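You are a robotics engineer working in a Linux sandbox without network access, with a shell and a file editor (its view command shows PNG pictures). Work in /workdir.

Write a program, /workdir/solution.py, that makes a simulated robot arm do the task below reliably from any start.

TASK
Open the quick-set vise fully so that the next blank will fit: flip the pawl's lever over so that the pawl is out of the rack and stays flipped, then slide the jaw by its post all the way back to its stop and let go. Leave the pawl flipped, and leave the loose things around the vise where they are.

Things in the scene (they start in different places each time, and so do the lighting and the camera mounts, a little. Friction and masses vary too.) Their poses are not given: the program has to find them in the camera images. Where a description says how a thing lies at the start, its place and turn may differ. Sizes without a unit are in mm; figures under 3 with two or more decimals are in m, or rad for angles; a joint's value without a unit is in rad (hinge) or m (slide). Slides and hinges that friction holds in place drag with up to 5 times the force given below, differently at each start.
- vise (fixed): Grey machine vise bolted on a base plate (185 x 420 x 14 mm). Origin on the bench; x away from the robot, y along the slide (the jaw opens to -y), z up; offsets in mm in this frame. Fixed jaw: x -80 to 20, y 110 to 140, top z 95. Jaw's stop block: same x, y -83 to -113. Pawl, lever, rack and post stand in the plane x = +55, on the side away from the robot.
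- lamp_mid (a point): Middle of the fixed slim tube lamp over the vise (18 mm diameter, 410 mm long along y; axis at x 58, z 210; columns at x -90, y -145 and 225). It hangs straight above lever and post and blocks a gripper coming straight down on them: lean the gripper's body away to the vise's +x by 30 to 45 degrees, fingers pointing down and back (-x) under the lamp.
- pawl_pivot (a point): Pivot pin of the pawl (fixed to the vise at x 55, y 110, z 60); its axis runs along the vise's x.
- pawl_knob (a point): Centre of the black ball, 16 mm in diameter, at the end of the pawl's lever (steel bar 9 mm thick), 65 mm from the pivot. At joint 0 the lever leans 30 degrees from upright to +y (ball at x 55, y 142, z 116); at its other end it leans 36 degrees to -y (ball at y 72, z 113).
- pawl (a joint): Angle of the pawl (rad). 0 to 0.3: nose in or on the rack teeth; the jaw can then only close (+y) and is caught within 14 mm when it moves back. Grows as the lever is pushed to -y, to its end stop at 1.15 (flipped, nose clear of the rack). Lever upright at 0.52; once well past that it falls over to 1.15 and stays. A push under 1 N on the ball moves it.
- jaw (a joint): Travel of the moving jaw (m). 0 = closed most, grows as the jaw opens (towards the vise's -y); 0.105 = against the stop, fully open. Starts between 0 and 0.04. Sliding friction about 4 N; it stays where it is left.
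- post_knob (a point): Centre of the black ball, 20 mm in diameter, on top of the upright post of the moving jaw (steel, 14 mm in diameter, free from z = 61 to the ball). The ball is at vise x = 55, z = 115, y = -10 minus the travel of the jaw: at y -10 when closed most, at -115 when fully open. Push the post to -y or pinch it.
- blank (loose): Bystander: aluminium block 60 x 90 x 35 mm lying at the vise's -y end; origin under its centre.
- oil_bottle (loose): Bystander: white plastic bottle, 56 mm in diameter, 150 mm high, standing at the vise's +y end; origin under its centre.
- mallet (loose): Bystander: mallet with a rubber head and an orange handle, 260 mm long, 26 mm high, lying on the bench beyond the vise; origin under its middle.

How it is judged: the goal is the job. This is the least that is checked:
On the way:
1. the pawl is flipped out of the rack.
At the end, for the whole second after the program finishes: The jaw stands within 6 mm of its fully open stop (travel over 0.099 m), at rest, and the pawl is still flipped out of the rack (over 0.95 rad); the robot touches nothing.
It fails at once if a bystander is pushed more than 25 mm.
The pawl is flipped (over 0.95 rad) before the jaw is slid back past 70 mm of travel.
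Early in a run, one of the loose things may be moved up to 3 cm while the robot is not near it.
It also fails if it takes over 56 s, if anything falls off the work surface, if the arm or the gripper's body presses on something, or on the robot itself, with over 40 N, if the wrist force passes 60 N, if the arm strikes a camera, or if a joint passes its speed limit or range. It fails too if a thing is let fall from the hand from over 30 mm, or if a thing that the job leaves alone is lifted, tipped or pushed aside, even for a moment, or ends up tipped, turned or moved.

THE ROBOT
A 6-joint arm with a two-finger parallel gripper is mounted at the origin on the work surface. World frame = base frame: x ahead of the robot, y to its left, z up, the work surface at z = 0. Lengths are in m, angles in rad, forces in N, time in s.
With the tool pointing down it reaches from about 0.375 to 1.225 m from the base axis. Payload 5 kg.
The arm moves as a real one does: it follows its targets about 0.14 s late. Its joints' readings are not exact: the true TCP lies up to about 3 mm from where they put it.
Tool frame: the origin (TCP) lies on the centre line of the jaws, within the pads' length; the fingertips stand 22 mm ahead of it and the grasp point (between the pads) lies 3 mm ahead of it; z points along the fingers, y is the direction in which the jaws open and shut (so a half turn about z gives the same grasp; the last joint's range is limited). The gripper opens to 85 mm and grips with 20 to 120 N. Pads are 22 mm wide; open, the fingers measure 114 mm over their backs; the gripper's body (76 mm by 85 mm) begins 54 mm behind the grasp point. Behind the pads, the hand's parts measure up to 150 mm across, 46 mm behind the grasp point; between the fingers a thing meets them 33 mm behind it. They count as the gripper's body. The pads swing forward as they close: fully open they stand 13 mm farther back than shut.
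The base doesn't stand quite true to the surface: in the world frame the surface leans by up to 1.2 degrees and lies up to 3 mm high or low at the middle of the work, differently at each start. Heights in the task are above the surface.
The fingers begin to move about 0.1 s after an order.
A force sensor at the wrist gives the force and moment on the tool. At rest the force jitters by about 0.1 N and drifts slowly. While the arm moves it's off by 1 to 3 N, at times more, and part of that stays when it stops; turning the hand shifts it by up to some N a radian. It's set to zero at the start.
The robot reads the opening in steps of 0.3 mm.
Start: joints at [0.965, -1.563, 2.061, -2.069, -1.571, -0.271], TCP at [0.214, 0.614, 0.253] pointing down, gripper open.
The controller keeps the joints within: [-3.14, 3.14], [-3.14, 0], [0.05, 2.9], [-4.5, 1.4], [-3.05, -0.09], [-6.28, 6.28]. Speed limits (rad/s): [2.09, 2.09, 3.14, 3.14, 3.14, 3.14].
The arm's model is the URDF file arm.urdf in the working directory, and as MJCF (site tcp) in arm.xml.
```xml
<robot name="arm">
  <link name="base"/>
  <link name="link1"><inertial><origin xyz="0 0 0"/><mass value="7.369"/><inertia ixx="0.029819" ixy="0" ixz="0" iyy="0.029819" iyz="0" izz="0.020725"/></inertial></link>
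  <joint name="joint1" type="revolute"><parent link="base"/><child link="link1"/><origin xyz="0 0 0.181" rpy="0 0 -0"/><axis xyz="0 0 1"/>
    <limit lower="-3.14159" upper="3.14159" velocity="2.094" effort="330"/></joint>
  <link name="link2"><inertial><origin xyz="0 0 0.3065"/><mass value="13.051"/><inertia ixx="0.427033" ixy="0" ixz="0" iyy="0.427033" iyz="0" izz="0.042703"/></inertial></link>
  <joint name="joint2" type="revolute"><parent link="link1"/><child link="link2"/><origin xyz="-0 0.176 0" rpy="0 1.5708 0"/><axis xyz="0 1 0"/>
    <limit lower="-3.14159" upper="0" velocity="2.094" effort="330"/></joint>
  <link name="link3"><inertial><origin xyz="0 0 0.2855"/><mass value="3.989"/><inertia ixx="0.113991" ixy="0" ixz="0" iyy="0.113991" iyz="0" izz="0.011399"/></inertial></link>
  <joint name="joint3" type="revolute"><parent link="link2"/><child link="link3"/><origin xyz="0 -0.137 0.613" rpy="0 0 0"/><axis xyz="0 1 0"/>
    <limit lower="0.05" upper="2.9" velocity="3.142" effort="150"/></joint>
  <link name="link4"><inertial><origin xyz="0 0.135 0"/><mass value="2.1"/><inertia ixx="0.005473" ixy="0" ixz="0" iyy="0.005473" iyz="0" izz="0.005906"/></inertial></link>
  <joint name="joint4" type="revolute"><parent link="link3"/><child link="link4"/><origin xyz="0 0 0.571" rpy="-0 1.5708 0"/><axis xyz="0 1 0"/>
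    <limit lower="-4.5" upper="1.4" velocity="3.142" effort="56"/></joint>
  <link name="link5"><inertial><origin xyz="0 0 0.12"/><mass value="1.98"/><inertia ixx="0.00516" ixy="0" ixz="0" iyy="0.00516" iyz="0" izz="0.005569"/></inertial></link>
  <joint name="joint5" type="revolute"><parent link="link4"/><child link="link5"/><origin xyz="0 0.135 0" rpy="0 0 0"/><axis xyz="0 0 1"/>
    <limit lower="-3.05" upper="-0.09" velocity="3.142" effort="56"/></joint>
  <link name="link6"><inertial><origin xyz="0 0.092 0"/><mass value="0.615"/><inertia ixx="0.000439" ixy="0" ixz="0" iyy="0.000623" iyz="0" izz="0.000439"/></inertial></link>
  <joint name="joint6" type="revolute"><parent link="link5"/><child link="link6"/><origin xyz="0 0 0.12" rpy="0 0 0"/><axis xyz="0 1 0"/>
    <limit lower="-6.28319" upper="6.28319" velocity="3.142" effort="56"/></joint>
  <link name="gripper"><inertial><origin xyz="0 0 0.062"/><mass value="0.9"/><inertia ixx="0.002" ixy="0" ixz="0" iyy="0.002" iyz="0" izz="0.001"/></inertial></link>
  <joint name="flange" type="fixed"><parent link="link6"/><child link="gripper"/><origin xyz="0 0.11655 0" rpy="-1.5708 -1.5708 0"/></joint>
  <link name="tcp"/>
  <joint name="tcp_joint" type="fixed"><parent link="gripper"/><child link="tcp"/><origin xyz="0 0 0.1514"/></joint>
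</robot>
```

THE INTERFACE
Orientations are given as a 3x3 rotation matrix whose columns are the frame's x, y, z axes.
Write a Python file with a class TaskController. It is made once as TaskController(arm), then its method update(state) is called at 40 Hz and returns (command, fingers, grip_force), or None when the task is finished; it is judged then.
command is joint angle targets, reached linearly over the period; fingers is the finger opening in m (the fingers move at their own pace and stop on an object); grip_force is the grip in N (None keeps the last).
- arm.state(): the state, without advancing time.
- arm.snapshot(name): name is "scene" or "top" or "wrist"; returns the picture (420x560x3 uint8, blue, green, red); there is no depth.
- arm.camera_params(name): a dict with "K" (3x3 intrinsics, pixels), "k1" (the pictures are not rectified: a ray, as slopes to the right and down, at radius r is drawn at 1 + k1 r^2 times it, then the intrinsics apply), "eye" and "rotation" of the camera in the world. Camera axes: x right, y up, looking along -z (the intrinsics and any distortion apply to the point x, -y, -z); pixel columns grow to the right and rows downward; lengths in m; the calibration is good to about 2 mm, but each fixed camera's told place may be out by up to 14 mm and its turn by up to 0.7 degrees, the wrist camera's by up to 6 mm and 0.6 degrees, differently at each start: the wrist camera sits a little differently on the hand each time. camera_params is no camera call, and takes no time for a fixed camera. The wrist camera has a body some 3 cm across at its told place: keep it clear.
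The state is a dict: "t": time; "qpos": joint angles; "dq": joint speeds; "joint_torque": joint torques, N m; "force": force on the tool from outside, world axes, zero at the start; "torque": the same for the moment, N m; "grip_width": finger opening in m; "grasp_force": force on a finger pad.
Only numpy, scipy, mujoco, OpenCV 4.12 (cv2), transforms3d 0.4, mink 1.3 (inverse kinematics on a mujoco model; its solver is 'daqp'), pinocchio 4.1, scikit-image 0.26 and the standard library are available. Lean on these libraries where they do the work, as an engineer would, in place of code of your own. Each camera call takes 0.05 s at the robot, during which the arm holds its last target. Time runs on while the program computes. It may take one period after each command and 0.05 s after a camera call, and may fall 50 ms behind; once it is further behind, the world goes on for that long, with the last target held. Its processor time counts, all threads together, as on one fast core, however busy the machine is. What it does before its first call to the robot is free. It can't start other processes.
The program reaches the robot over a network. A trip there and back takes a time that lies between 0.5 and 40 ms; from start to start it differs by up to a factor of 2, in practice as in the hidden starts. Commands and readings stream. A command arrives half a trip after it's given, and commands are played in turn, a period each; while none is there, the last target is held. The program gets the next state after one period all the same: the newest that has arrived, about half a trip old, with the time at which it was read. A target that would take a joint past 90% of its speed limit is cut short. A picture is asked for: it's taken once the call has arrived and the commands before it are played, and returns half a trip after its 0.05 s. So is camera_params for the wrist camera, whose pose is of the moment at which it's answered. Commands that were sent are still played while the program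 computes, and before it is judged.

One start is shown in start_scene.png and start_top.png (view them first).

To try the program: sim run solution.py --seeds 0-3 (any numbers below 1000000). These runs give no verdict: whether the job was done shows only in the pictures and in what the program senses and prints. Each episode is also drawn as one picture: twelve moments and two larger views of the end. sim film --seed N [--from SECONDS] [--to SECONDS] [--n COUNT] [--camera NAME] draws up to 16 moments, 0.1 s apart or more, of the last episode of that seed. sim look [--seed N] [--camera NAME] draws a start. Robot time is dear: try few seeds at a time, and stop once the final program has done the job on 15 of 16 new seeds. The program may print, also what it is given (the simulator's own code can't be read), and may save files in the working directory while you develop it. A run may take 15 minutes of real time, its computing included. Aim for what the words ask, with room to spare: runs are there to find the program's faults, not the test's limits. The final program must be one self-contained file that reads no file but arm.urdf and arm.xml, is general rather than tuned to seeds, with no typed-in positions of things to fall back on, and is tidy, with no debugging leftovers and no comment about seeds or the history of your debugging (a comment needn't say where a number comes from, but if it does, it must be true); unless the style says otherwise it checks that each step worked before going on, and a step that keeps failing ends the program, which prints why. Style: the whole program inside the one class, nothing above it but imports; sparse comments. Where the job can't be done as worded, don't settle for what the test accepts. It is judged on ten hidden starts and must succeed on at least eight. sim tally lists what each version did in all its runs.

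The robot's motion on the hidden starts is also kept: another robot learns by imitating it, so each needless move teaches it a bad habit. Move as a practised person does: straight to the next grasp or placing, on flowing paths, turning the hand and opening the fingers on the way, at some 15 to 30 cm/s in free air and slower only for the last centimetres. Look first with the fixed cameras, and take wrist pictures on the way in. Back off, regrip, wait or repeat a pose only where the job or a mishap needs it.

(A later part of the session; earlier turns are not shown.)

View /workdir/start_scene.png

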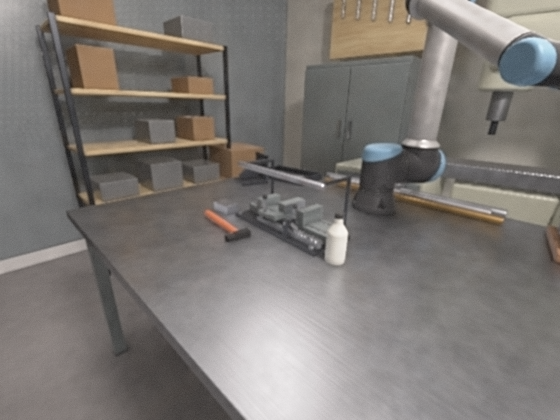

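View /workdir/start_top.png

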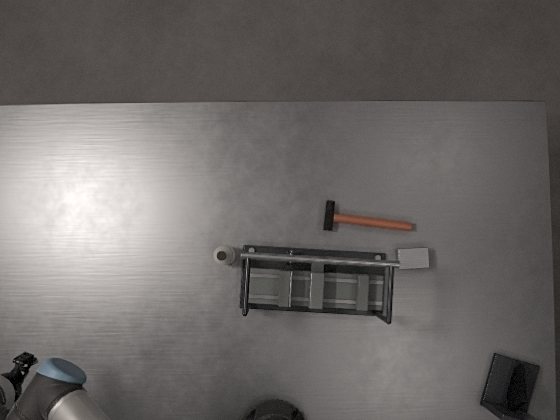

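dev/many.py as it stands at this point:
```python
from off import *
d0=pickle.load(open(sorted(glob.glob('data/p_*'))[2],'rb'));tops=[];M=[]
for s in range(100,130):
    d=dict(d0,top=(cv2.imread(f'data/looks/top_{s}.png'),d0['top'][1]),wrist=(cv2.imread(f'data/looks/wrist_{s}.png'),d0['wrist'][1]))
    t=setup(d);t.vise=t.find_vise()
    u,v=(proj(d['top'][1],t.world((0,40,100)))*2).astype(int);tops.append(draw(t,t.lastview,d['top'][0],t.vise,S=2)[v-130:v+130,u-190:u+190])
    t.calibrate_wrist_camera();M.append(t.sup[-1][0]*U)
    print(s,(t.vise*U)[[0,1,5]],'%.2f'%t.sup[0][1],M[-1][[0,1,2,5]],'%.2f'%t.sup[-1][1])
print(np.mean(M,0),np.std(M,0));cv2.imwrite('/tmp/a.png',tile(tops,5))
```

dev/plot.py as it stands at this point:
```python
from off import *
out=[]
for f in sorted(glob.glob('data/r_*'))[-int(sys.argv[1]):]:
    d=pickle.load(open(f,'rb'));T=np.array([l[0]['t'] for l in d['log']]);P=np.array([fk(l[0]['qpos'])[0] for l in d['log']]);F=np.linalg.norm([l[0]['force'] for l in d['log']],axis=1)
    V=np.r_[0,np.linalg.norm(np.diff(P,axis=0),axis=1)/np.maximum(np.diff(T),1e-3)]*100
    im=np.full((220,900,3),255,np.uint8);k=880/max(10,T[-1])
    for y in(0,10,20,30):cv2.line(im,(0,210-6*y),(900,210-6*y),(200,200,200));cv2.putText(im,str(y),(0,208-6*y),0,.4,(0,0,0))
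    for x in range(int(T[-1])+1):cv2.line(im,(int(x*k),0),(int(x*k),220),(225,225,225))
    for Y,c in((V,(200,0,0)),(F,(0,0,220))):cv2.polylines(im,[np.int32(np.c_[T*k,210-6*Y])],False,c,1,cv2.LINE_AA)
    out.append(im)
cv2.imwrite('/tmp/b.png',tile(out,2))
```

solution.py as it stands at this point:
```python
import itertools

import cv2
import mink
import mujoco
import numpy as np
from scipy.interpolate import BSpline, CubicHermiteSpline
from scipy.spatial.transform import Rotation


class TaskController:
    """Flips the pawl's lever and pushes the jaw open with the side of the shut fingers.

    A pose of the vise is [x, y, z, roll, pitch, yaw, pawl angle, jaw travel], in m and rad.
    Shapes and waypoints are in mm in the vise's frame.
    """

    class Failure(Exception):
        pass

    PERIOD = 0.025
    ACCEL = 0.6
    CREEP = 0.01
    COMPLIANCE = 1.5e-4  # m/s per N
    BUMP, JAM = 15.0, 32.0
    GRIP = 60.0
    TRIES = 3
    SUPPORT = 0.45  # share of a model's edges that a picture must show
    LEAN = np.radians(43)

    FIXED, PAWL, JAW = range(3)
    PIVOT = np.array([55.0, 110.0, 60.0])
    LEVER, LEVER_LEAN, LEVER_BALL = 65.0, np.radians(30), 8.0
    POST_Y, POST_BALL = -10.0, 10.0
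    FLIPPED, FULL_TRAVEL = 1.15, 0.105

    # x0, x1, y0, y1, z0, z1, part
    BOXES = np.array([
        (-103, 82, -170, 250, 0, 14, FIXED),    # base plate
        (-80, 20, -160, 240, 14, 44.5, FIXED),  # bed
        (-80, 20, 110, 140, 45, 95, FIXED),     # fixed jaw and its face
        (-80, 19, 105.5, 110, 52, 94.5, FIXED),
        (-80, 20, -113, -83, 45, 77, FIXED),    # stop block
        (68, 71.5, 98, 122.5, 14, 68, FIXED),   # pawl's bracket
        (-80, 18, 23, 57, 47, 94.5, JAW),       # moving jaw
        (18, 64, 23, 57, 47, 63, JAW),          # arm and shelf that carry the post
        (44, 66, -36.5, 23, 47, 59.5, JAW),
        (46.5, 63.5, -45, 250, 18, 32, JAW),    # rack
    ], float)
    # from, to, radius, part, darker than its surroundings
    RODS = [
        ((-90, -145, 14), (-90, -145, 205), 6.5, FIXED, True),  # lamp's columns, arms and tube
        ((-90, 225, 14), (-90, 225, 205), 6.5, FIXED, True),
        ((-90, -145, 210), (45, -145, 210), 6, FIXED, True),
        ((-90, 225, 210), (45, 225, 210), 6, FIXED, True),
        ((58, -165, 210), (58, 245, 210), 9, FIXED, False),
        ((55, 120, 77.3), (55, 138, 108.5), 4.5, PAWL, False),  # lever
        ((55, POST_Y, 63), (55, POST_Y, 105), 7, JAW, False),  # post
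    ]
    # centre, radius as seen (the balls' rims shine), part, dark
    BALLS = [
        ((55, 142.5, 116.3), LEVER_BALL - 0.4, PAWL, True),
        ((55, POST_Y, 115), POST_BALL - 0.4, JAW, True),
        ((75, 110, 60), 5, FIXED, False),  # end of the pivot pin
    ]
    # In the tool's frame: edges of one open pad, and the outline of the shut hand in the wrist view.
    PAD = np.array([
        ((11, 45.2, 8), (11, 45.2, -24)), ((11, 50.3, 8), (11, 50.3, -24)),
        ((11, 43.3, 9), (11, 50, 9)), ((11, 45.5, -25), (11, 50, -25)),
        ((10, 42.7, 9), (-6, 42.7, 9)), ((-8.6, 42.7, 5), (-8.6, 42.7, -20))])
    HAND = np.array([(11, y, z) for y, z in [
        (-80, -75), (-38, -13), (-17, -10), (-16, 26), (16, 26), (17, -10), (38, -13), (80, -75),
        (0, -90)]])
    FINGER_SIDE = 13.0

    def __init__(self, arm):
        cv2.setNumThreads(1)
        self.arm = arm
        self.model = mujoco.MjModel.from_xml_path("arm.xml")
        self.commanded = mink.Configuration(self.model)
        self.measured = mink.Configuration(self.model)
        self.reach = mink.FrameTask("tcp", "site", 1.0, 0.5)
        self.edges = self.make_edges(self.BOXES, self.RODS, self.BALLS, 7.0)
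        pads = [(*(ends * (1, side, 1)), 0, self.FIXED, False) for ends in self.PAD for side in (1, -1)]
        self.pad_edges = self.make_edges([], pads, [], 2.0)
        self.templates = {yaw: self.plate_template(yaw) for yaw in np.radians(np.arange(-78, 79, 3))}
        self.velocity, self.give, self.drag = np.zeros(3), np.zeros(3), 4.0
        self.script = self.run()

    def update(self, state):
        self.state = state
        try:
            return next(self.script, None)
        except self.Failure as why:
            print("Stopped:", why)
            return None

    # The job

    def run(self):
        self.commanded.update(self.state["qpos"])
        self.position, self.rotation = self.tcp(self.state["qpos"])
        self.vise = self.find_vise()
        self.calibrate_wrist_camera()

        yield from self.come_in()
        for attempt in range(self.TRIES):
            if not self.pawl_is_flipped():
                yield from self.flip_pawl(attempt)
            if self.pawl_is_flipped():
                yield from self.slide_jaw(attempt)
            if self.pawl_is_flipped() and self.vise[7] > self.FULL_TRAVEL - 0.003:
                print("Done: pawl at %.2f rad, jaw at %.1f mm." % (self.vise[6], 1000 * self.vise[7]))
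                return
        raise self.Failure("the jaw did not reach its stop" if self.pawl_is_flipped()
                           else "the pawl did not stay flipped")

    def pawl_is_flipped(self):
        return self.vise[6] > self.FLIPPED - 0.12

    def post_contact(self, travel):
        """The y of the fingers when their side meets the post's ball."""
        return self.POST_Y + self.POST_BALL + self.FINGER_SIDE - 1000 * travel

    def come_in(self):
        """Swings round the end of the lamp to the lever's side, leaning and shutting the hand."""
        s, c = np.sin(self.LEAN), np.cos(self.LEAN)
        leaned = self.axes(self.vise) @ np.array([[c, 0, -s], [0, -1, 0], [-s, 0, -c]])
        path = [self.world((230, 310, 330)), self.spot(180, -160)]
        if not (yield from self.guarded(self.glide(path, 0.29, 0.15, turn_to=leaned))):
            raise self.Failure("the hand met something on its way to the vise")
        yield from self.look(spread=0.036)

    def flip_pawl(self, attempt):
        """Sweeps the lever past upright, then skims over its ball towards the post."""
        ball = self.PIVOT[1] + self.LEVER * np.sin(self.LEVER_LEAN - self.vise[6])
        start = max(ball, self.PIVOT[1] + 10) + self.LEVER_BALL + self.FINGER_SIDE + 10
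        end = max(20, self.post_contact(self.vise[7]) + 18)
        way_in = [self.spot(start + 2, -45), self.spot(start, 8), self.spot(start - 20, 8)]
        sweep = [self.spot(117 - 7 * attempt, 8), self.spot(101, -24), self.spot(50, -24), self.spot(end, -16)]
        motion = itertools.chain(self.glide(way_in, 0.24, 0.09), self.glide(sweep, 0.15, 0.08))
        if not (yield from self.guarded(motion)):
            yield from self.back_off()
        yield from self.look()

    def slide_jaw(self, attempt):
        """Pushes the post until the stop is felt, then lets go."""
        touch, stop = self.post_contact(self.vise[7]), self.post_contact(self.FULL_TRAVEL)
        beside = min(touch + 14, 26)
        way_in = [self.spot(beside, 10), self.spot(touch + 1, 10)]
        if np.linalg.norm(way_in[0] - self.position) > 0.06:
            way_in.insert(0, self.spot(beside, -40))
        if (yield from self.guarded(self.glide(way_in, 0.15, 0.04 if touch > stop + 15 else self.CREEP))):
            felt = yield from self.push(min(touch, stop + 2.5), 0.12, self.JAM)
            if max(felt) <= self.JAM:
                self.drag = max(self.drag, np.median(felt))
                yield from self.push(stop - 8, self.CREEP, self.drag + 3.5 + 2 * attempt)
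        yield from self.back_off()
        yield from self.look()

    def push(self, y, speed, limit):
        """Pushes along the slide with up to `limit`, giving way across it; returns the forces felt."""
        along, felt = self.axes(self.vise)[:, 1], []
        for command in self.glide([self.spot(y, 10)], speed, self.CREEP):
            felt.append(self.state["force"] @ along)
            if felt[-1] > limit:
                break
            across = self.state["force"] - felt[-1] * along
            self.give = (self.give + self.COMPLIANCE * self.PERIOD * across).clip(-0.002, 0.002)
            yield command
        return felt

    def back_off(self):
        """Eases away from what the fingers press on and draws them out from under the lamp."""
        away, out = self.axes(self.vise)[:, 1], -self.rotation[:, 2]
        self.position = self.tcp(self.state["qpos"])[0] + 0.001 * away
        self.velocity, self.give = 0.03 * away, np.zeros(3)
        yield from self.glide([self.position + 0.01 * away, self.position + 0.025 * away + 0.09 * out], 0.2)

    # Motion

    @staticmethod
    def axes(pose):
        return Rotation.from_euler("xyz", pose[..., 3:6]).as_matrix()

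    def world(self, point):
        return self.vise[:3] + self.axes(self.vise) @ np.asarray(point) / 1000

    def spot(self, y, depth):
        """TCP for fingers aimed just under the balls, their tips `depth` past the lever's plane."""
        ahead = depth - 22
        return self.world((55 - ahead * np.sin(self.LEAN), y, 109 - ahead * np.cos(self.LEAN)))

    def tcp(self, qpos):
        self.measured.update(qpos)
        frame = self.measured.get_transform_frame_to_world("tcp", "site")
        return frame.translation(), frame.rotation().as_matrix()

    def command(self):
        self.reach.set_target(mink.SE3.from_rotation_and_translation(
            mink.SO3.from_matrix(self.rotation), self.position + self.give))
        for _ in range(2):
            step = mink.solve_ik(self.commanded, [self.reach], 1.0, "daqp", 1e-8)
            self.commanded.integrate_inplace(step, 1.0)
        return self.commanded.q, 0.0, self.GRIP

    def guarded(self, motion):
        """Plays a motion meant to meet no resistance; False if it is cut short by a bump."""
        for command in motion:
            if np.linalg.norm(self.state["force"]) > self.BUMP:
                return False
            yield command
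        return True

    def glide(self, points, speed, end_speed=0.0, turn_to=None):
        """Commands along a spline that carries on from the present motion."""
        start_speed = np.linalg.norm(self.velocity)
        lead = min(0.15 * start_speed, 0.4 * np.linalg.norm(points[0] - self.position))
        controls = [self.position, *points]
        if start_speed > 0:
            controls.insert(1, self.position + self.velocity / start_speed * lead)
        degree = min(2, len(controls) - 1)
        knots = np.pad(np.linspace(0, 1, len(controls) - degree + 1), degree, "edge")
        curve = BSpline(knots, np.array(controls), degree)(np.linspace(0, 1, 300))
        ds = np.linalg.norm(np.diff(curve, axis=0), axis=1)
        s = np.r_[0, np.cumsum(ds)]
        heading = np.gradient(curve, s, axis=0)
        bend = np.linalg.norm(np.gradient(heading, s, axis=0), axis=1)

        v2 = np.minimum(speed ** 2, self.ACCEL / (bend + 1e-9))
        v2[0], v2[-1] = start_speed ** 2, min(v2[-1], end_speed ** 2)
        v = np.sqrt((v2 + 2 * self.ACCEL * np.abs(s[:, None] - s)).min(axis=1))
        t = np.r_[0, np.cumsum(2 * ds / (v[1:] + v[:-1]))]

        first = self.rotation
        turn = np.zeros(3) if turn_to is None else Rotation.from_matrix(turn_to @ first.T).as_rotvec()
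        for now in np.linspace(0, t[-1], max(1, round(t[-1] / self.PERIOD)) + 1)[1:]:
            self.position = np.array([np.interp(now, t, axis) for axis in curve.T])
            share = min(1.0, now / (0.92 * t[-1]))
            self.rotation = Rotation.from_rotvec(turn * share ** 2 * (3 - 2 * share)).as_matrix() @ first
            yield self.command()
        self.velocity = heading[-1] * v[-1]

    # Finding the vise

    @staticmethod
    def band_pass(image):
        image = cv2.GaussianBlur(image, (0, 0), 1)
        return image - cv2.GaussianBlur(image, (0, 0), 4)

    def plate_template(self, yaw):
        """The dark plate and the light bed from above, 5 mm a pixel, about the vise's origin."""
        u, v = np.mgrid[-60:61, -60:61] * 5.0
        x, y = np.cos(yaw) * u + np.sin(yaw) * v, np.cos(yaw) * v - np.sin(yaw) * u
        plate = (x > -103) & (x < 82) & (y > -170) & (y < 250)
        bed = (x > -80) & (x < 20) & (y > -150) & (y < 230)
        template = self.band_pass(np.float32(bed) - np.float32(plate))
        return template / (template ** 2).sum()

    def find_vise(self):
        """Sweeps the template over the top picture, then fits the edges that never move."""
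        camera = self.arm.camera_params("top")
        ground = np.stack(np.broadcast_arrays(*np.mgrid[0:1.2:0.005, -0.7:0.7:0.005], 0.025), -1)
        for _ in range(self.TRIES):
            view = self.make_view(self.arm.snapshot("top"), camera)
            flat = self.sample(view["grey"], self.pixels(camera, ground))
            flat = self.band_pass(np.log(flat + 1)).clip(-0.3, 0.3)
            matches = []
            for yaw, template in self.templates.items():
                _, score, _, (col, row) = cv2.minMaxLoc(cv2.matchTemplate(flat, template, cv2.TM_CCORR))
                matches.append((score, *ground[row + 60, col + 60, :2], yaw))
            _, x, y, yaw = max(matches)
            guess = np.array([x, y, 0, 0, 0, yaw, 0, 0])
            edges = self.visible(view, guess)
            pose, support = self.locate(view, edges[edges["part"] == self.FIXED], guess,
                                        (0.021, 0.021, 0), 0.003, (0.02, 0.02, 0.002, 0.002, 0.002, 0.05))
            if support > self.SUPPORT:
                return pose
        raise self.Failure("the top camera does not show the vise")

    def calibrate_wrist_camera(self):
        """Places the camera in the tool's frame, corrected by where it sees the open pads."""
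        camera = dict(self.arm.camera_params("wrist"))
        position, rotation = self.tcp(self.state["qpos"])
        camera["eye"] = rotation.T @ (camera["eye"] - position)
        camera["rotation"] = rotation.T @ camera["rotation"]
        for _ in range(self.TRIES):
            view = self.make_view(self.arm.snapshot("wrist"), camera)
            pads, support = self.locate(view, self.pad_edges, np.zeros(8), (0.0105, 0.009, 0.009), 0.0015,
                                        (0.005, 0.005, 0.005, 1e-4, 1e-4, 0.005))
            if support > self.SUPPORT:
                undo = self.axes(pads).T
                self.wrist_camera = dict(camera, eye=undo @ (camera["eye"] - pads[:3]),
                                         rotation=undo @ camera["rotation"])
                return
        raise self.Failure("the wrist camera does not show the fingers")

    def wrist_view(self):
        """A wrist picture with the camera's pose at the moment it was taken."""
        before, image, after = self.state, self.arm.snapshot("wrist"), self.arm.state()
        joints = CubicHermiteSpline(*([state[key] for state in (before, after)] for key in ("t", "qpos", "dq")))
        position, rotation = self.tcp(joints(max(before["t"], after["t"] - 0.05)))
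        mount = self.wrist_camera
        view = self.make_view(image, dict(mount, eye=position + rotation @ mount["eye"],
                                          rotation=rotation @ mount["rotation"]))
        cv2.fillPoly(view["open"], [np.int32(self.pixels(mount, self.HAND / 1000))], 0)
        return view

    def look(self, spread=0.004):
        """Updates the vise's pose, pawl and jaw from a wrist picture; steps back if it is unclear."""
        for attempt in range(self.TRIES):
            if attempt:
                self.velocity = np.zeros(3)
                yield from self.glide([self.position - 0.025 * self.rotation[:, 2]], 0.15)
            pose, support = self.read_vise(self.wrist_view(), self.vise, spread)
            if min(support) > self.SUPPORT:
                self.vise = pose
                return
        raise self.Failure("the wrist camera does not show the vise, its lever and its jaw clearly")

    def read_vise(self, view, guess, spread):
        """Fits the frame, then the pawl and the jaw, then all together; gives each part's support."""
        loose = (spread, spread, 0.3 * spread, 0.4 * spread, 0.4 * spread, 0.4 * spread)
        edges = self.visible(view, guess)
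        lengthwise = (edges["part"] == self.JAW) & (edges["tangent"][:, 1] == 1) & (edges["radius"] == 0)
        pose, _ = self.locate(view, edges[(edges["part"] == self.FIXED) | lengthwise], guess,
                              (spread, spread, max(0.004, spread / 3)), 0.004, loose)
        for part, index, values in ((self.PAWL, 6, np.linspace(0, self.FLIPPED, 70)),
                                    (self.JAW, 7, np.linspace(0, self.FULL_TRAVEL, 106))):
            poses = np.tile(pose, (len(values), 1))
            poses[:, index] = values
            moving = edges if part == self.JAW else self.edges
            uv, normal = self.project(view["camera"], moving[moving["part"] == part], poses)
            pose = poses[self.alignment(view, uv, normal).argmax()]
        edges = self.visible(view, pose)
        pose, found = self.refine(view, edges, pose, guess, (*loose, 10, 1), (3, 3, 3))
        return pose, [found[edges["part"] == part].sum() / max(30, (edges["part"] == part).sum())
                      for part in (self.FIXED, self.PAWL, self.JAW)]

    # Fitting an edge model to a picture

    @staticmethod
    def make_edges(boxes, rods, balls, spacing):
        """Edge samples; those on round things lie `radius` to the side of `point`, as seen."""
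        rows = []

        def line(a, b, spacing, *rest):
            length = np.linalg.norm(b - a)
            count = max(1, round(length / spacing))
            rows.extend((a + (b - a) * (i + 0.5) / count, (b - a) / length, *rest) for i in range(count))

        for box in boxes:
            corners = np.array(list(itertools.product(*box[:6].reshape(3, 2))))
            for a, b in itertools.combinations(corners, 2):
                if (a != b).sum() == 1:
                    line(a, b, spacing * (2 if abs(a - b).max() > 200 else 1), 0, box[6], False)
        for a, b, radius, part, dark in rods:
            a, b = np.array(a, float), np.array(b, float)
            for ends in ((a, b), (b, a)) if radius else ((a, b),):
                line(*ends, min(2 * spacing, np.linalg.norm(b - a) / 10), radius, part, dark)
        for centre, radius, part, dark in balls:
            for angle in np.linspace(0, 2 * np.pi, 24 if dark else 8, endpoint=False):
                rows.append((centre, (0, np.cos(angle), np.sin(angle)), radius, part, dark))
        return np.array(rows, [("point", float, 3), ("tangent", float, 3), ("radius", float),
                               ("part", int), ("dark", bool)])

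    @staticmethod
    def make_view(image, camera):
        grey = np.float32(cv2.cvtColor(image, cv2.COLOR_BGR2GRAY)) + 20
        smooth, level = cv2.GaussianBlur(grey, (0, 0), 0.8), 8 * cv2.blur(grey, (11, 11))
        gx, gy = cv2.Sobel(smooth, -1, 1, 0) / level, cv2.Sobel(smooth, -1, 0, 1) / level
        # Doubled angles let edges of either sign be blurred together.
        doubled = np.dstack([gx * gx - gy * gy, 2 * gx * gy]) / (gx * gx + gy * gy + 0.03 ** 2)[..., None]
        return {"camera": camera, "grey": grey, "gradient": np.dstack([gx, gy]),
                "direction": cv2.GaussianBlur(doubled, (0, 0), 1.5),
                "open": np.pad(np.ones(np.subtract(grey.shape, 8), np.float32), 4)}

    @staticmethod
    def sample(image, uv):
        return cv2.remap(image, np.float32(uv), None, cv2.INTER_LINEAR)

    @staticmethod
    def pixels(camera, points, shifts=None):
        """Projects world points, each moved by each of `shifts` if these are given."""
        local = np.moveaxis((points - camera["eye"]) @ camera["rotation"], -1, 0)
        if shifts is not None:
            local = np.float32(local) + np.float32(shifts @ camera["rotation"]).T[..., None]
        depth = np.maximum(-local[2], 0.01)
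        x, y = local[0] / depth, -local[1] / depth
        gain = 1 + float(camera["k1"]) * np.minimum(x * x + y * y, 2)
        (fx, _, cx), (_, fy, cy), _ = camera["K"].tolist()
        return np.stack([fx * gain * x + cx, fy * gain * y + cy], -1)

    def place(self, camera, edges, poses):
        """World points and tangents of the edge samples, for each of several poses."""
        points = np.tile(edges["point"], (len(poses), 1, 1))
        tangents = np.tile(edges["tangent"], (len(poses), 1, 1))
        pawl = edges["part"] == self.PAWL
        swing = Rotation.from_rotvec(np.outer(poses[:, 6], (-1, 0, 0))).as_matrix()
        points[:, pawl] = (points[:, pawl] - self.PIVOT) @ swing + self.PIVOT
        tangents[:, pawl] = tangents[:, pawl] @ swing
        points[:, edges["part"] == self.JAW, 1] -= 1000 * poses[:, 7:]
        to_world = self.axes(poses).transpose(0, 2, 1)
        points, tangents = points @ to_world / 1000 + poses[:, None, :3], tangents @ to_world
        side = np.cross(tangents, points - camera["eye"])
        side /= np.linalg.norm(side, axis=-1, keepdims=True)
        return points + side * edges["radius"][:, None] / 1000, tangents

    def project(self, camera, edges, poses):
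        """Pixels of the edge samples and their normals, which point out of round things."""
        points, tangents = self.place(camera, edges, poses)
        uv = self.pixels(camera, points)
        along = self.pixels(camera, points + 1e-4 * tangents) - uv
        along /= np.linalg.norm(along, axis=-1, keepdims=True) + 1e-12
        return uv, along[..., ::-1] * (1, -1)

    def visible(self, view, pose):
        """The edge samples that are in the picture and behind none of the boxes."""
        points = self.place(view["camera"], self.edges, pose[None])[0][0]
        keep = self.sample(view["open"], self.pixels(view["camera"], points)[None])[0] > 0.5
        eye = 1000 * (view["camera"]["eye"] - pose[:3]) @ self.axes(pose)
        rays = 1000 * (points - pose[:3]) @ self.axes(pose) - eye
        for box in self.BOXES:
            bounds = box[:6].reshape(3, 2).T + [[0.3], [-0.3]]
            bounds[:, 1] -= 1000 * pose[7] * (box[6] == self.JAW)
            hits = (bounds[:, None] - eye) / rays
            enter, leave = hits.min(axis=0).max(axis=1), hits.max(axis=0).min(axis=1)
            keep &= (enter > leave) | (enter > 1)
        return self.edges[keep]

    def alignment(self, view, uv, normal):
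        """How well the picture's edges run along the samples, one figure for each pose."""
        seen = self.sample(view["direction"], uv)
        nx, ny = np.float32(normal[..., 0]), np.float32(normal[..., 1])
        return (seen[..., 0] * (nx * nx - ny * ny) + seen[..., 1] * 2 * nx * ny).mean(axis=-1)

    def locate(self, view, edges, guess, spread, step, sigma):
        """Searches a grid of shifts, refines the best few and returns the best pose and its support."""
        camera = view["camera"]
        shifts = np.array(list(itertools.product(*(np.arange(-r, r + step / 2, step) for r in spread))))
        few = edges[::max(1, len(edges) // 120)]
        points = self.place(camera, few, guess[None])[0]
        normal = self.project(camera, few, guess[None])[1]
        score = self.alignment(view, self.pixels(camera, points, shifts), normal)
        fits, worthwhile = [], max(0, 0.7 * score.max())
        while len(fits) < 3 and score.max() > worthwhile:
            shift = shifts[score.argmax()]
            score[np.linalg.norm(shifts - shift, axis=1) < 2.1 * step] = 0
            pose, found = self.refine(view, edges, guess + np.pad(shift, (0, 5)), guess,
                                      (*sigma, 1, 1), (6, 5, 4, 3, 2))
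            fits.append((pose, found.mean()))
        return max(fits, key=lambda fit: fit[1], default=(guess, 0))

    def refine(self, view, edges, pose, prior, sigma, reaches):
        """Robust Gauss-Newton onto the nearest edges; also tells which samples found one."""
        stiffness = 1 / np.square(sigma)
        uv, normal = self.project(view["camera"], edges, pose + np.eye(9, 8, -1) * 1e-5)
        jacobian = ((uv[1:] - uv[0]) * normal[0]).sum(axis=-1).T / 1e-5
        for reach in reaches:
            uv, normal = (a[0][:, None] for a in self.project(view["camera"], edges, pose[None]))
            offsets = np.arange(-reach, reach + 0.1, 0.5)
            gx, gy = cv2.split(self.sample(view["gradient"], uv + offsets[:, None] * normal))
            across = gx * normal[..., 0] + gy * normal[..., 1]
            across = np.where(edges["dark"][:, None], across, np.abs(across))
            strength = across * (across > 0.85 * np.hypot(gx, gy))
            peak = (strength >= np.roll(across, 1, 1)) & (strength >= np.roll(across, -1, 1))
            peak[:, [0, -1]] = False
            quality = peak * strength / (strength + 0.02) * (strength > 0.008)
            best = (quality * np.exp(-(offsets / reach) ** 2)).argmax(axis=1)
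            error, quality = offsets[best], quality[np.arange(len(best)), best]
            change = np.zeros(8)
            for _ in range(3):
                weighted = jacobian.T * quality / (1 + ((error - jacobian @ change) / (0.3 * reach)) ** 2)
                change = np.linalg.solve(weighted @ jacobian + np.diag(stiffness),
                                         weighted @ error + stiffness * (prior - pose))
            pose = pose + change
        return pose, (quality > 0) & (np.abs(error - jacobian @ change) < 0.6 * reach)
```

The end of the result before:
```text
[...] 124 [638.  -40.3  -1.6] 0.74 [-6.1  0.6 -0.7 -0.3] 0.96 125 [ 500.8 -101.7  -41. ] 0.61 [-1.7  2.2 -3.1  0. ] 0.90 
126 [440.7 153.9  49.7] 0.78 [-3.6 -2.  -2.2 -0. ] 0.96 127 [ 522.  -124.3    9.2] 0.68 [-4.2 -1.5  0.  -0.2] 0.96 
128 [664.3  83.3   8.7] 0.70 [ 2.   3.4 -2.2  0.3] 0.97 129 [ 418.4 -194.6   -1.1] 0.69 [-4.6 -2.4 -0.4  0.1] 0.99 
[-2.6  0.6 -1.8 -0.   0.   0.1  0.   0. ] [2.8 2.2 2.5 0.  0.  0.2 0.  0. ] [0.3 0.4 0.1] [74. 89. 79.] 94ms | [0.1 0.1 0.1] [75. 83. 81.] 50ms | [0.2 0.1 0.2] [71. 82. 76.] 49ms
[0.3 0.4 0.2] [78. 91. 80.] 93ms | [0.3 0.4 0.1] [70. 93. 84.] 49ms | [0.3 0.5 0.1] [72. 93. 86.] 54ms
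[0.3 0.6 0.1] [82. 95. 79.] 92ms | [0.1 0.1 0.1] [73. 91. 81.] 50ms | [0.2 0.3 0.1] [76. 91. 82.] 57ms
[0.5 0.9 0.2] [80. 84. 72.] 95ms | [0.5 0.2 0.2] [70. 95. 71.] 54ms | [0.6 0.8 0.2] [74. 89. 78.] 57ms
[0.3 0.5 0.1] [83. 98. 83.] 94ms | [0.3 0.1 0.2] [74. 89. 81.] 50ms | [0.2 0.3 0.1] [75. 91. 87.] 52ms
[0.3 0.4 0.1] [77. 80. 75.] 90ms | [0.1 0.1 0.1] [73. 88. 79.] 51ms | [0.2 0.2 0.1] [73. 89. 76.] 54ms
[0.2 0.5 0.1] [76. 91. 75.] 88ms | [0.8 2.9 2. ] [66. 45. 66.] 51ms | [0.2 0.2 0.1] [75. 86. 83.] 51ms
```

```bash
cd /workdir; python3 - <<'E'
s=open('solution.py').read()
def rep(a,b):
    global s
    assert s.count(a)==1,a
    s=s.replace(a,b)
rep("self.spot(101, -24), self.spot(50, -24), self.spot(end, -16)]","self.spot(101, -24),\n                 self.spot(50, -24), self.spot(end, -16)]")
rep('''        joints = CubicHermiteSpline(*([state[key] for state in (before, after)] for key in ("t", "qpos", "dq")))
''','''        joints = CubicHermiteSpline(*([before[key], after[key]] for key in ("t", "qpos", "dq")))
''')
open('solution.py','w').write(s)
E
sim run solution.py --seeds 2000-2003
```

```text
seed 2000: ran (9.32 s, 0.1 s of it while the program computed)
  peaks (forces smoothed over 0.04 s; joint_speed as a share of its limit): {'wrist_N': 19.14, 'joint_speed': 0.23}
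  printed:
    Done: pawl at 1.15 rad, jaw at 105.6 mm.
seed 2001: ran (9.56 s, 0.05 s of it while the program computed)
  peaks (forces smoothed over 0.04 s; joint_speed as a share of its limit): {'wrist_N': 16.51, 'joint_speed': 0.24}
  printed:
    Done: pawl at 1.14 rad, jaw at 105.3 mm.
seed 2002: ran (8.53 s)
  peaks (forces smoothed over 0.04 s; joint_speed as a share of its limit): {'wrist_N': 20.76, 'joint_speed': 0.24}
  printed:
    Done: pawl at 1.16 rad, jaw at 105.4 mm.
seed 2003: ran (8.87 s, 0.05 s of it while the program computed)
  peaks (forces smoothed over 0.04 s; joint_speed as a share of its limit): {'wrist_N': 19.71, 'joint_speed': 0.22}
  printed:
    Done: pawl at 1.14 rad, jaw at 105.4 mm.
seed 2000 drawn, picture: /workdir/pics/film_20_2000.png
seed 2001 drawn, picture: /workdir/pics/film_20_2001.png
seed 2002 drawn, picture: /workdir/pics/film_20_2002.png
seed 2003 drawn, picture: /workdir/pics/film_20_2003.png
4 run
```

View /workdir/pics/film_20_2000.png

```bash
cd /workdir; sim run solution.py --seeds 2004-2009 | grep -v drawn
```

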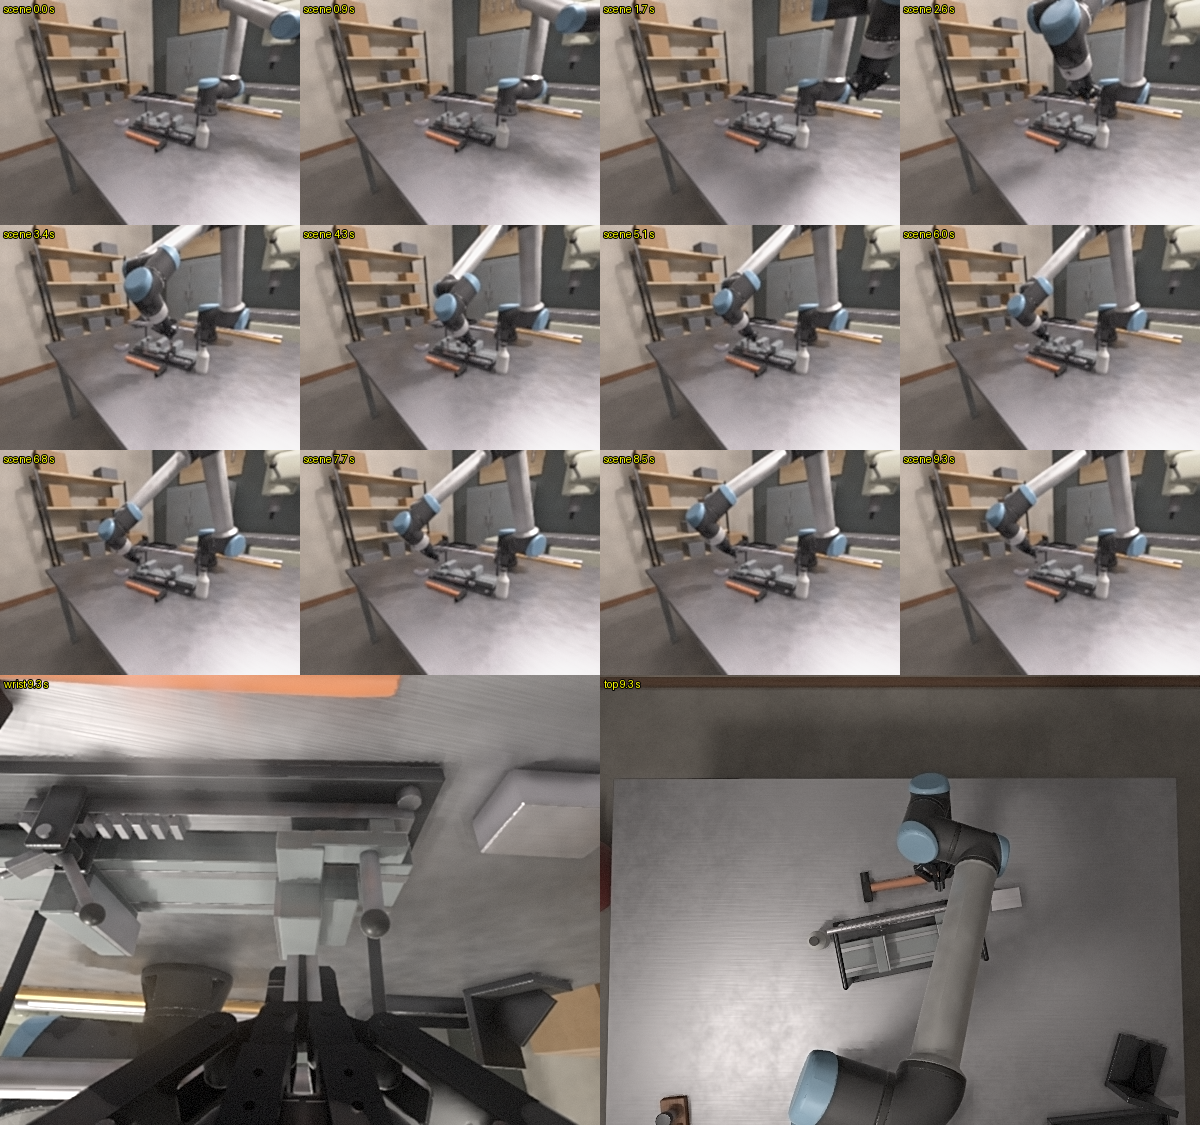

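```text
seed 2004: ran (9.85 s)
  peaks (forces smoothed over 0.04 s; joint_speed as a share of its limit): {'wrist_N': 20.97, 'joint_speed': 0.24}
  printed:
    Done: pawl at 1.16 rad, jaw at 105.9 mm.
seed 2005: ran (9.1 s)
  peaks (forces smoothed over 0.04 s; joint_speed as a share of its limit): {'wrist_N': 21.04, 'joint_speed': 0.23}
  printed:
    Done: pawl at 1.15 rad, jaw at 105.9 mm.
seed 2006: ran (9.2 s, 0.05 s of it while the program computed)
  peaks (forces smoothed over 0.04 s; joint_speed as a share of its limit): {'wrist_N': 13.56, 'joint_speed': 0.21}
  printed:
    Done: pawl at 1.15 rad, jaw at 105.5 mm.
seed 2007: ran (8.55 s)
  peaks (forces smoothed over 0.04 s; joint_speed as a share of its limit): {'wrist_N': 21.89, 'joint_speed': 0.22}
  printed:
    Done: pawl at 1.15 rad, jaw at 105.9 mm.
seed 2008: ran (9.92 s)
  peaks (forces smoothed over 0.04 s; joint_speed as a share of its limit): {'wrist_N': 22.17, 'joint_speed': 0.26}
  printed:
    Done: pawl at 1.16 rad, jaw at 105.7 mm.
seed 2009: ran (9.25 s, 0.12 s of it while the program computed)
  peaks (forces smoothed over 0.04 s; joint_speed as a share of its limit): {'wrist_N': 18.95, 'joint_speed': 0.24}
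  printed:
    Done: pawl at 1.16 rad, jaw at 106.0 mm.
6 run
```

```bash
cd /workdir; sim run solution.py --seeds 2010-2015 | grep -v drawn; python3 - <<'E'
import cv2,glob,numpy as np
W=[];S=[]
for s in range(2000,2016):
    im=cv2.imread(sorted(glob.glob(f'pics/film_*_{s}.png'))[-1])
    w=im[740:1000,0:500].copy();cv2.putText(w,str(s),(5,20),0,.7,(0,255,0),2);W.append(w)
    cr=lambda r,c:cv2.resize(im[225*r+75:225*r+195,300*c+85:300*c+245],None,fx=1.5,fy=1.5,interpolation=cv2.INTER_CUBIC)
    S.append(np.hstack([cr(0,3),cr(2,3)]))
t=lambda L:np.vstack([np.hstack(L[i:i+4]) for i in range(0,16,4)])
cv2.imwrite('/tmp/a.png',t(W));cv2.imwrite('/tmp/b.png',t(S))
E
sim tally
```

View /tmp/a.png

View /tmp/b.png

```text
seed 2010: ran (8.51 s, 0.05 s of it while the program computed)
  peaks (forces smoothed over 0.04 s; joint_speed as a share of its limit): {'wrist_N': 22.75, 'joint_speed': 0.23}
  printed:
    Done: pawl at 1.16 rad, jaw at 105.6 mm.
seed 2011: ran (9.79 s, 0.1 s of it while the program computed)
  peaks (forces smoothed over 0.04 s; joint_speed as a share of its limit): {'wrist_N': 22.57, 'joint_speed': 0.25}
  printed:
    Done: pawl at 1.14 rad, jaw at 105.5 mm.
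seed 2012: ran (9.47 s)
  peaks (forces smoothed over 0.04 s; joint_speed as a share of its limit): {'wrist_N': 22.11, 'joint_speed': 0.24}
  printed:
    Done: pawl at 1.15 rad, jaw at 105.3 mm.
seed 2013: ran (9.36 s)
  peaks (forces smoothed over 0.04 s; joint_speed as a share of its limit): {'wrist_N': 20.85, 'joint_speed': 0.25}
  printed:
    Done: pawl at 1.16 rad, jaw at 105.6 mm.
seed 2014: ran (8.93 s)
  peaks (forces smoothed over 0.04 s; joint_speed as a share of its limit): {'wrist_N': 19.41, 'joint_speed': 0.22}
  printed:
    Done: pawl at 1.16 rad, jaw at 105.5 mm.
seed 2015: ran (8.72 s)
  peaks (forces smoothed over 0.04 s; joint_speed as a share of its limit): {'wrist_N': 22.67, 'joint_speed': 0.22}
  printed:
    Done: pawl at 1.15 rad, jaw at 105.9 mm.
6 run
version 1, dev/probe.py: 6 runs, on seeds 1-6; peak wrist force 0 N, highest fall 0 mm, largest shift of a thing to be left alone 0 mm
version 2, dev/survey.py: 3 runs, on seeds 1,3,6; peak wrist force 1 N, highest fall 0 mm, largest shift of a thing to be left alone 0 mm
version 3, dev/logged.py: 1 runs, on seeds 1; peak wrist force 26 N, highest fall 0 mm, largest shift of a thing to be left alone 0 mm
version 4, dev/logged.py: 5 runs, on seeds 2-6; peak wrist force 22 N, highest fall 0 mm, largest shift of a thing to be left alone 0 mm
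version 5, dev/faults.py: 1 runs, on seeds 112; peak wrist force 19 N, highest fall 0 mm, largest shift of a thing to be left alone 0 mm
version 6, solution.py as it stands: 16 runs, on seeds 2000-2015; peak wrist force 23 N, highest fall 0 mm, largest shift of a thing to be left alone 0 mm
```

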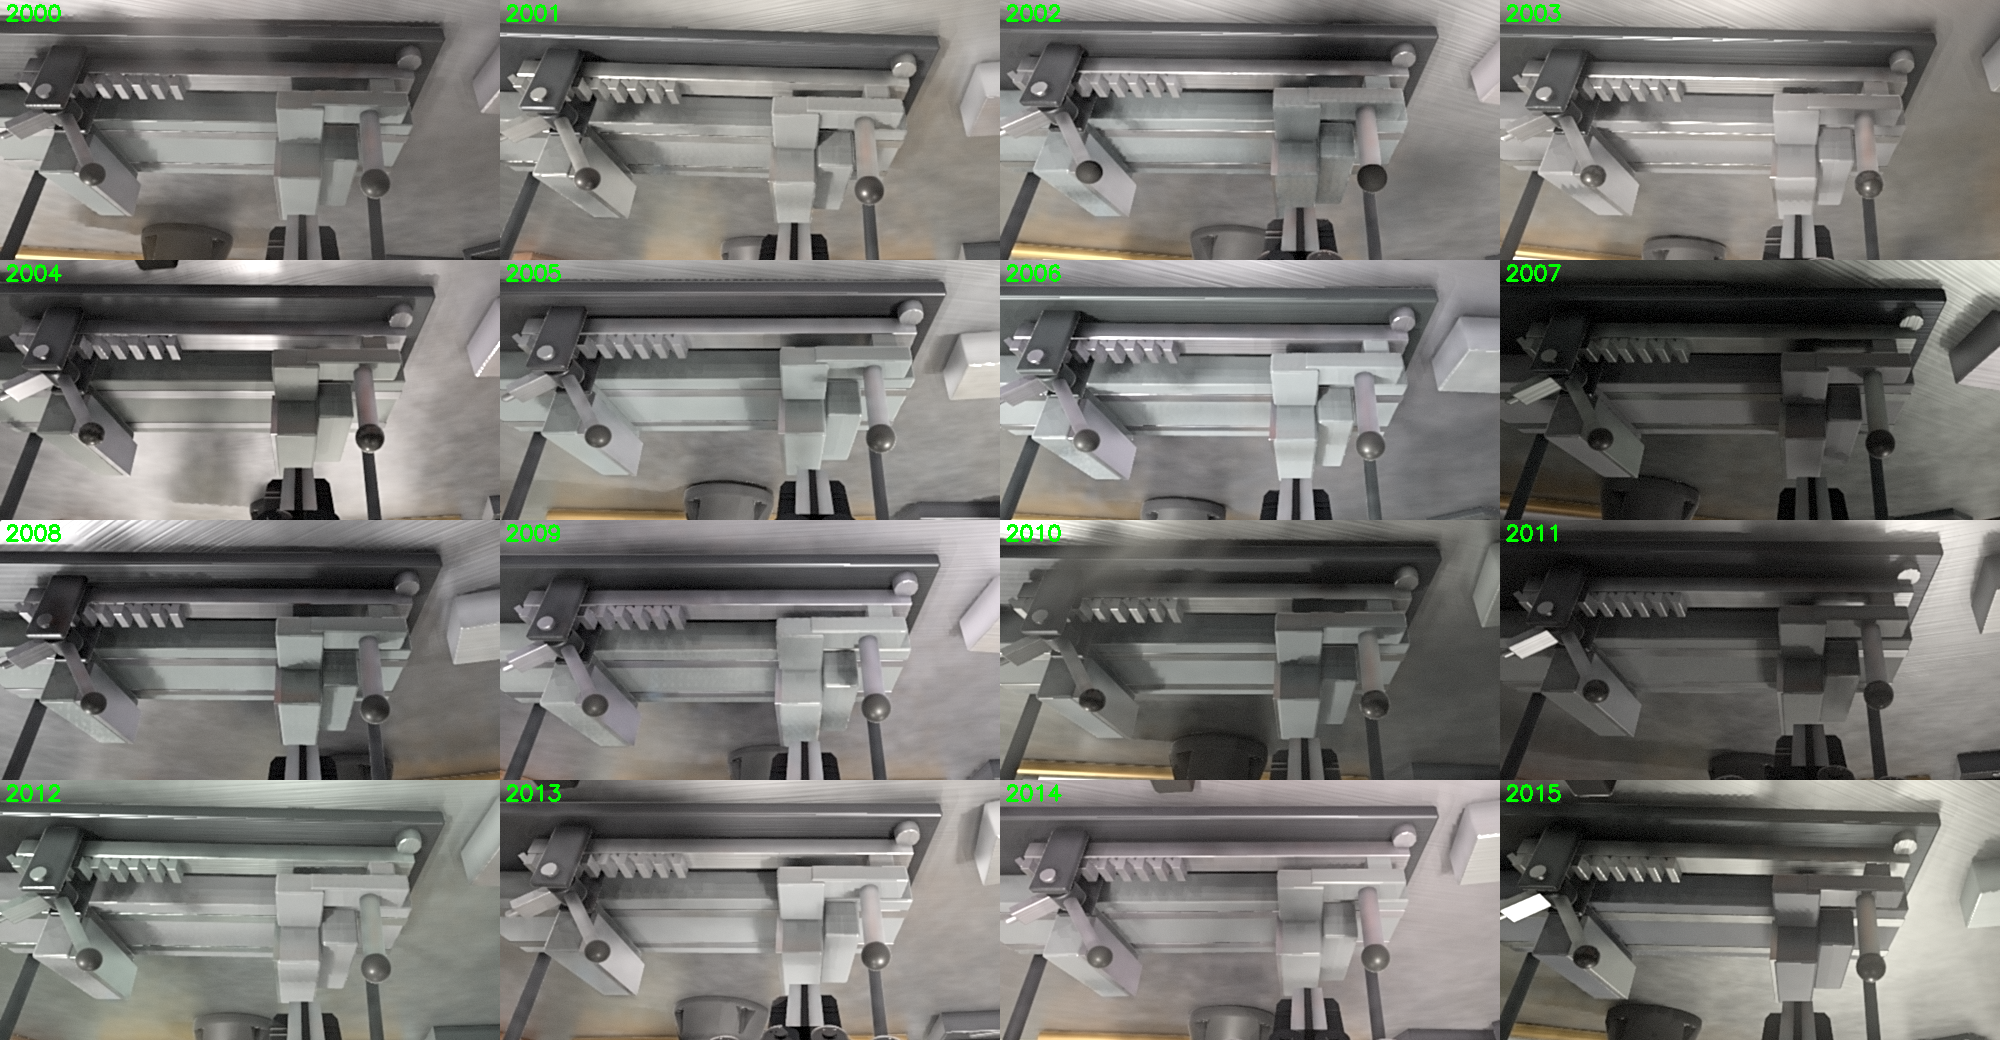

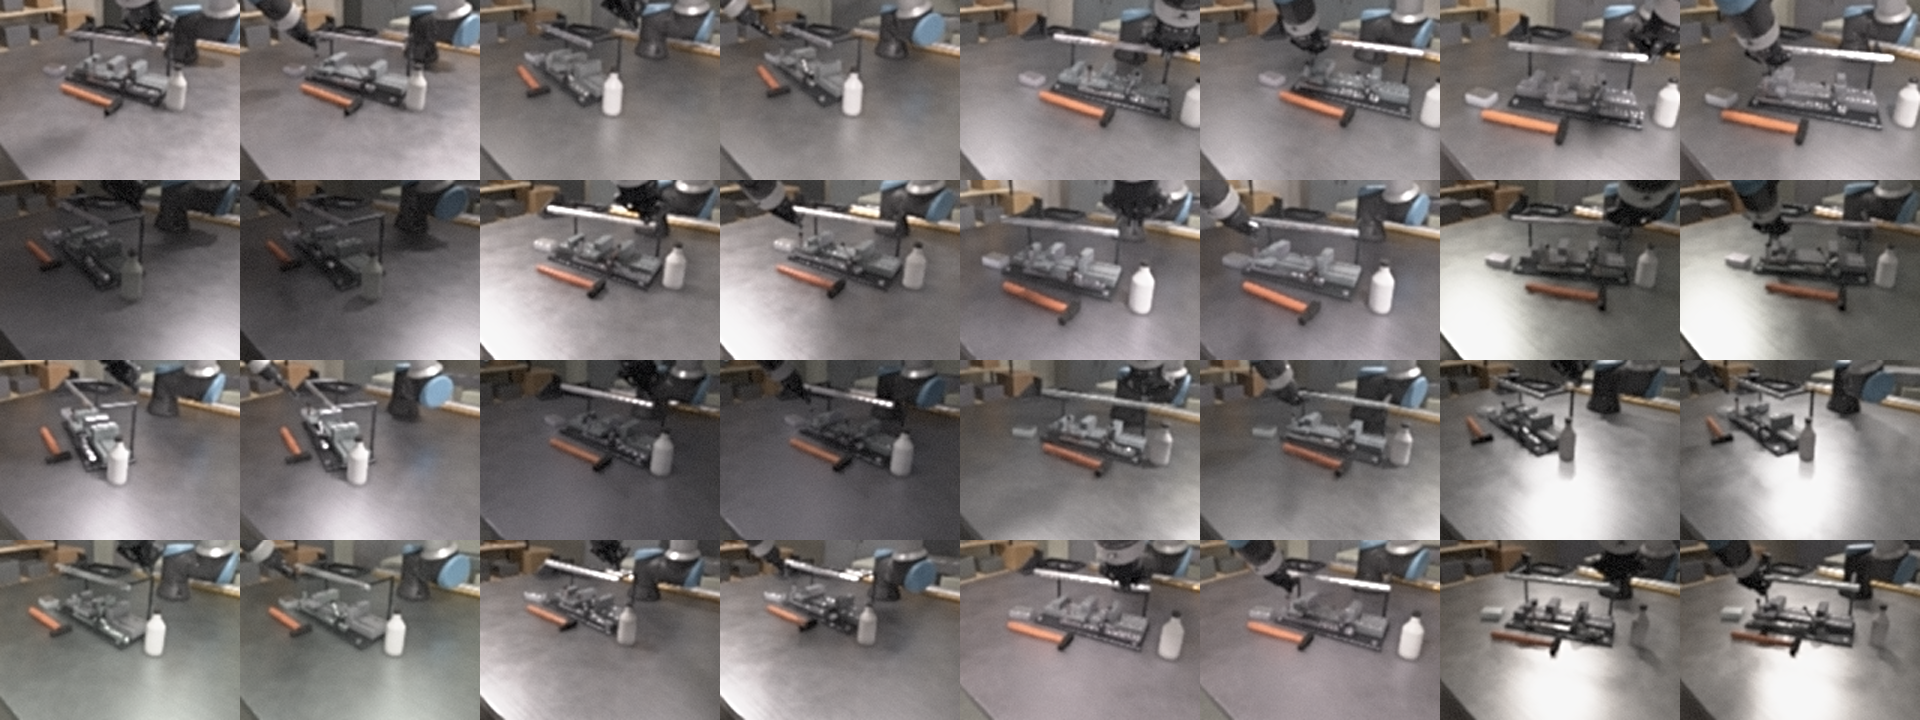

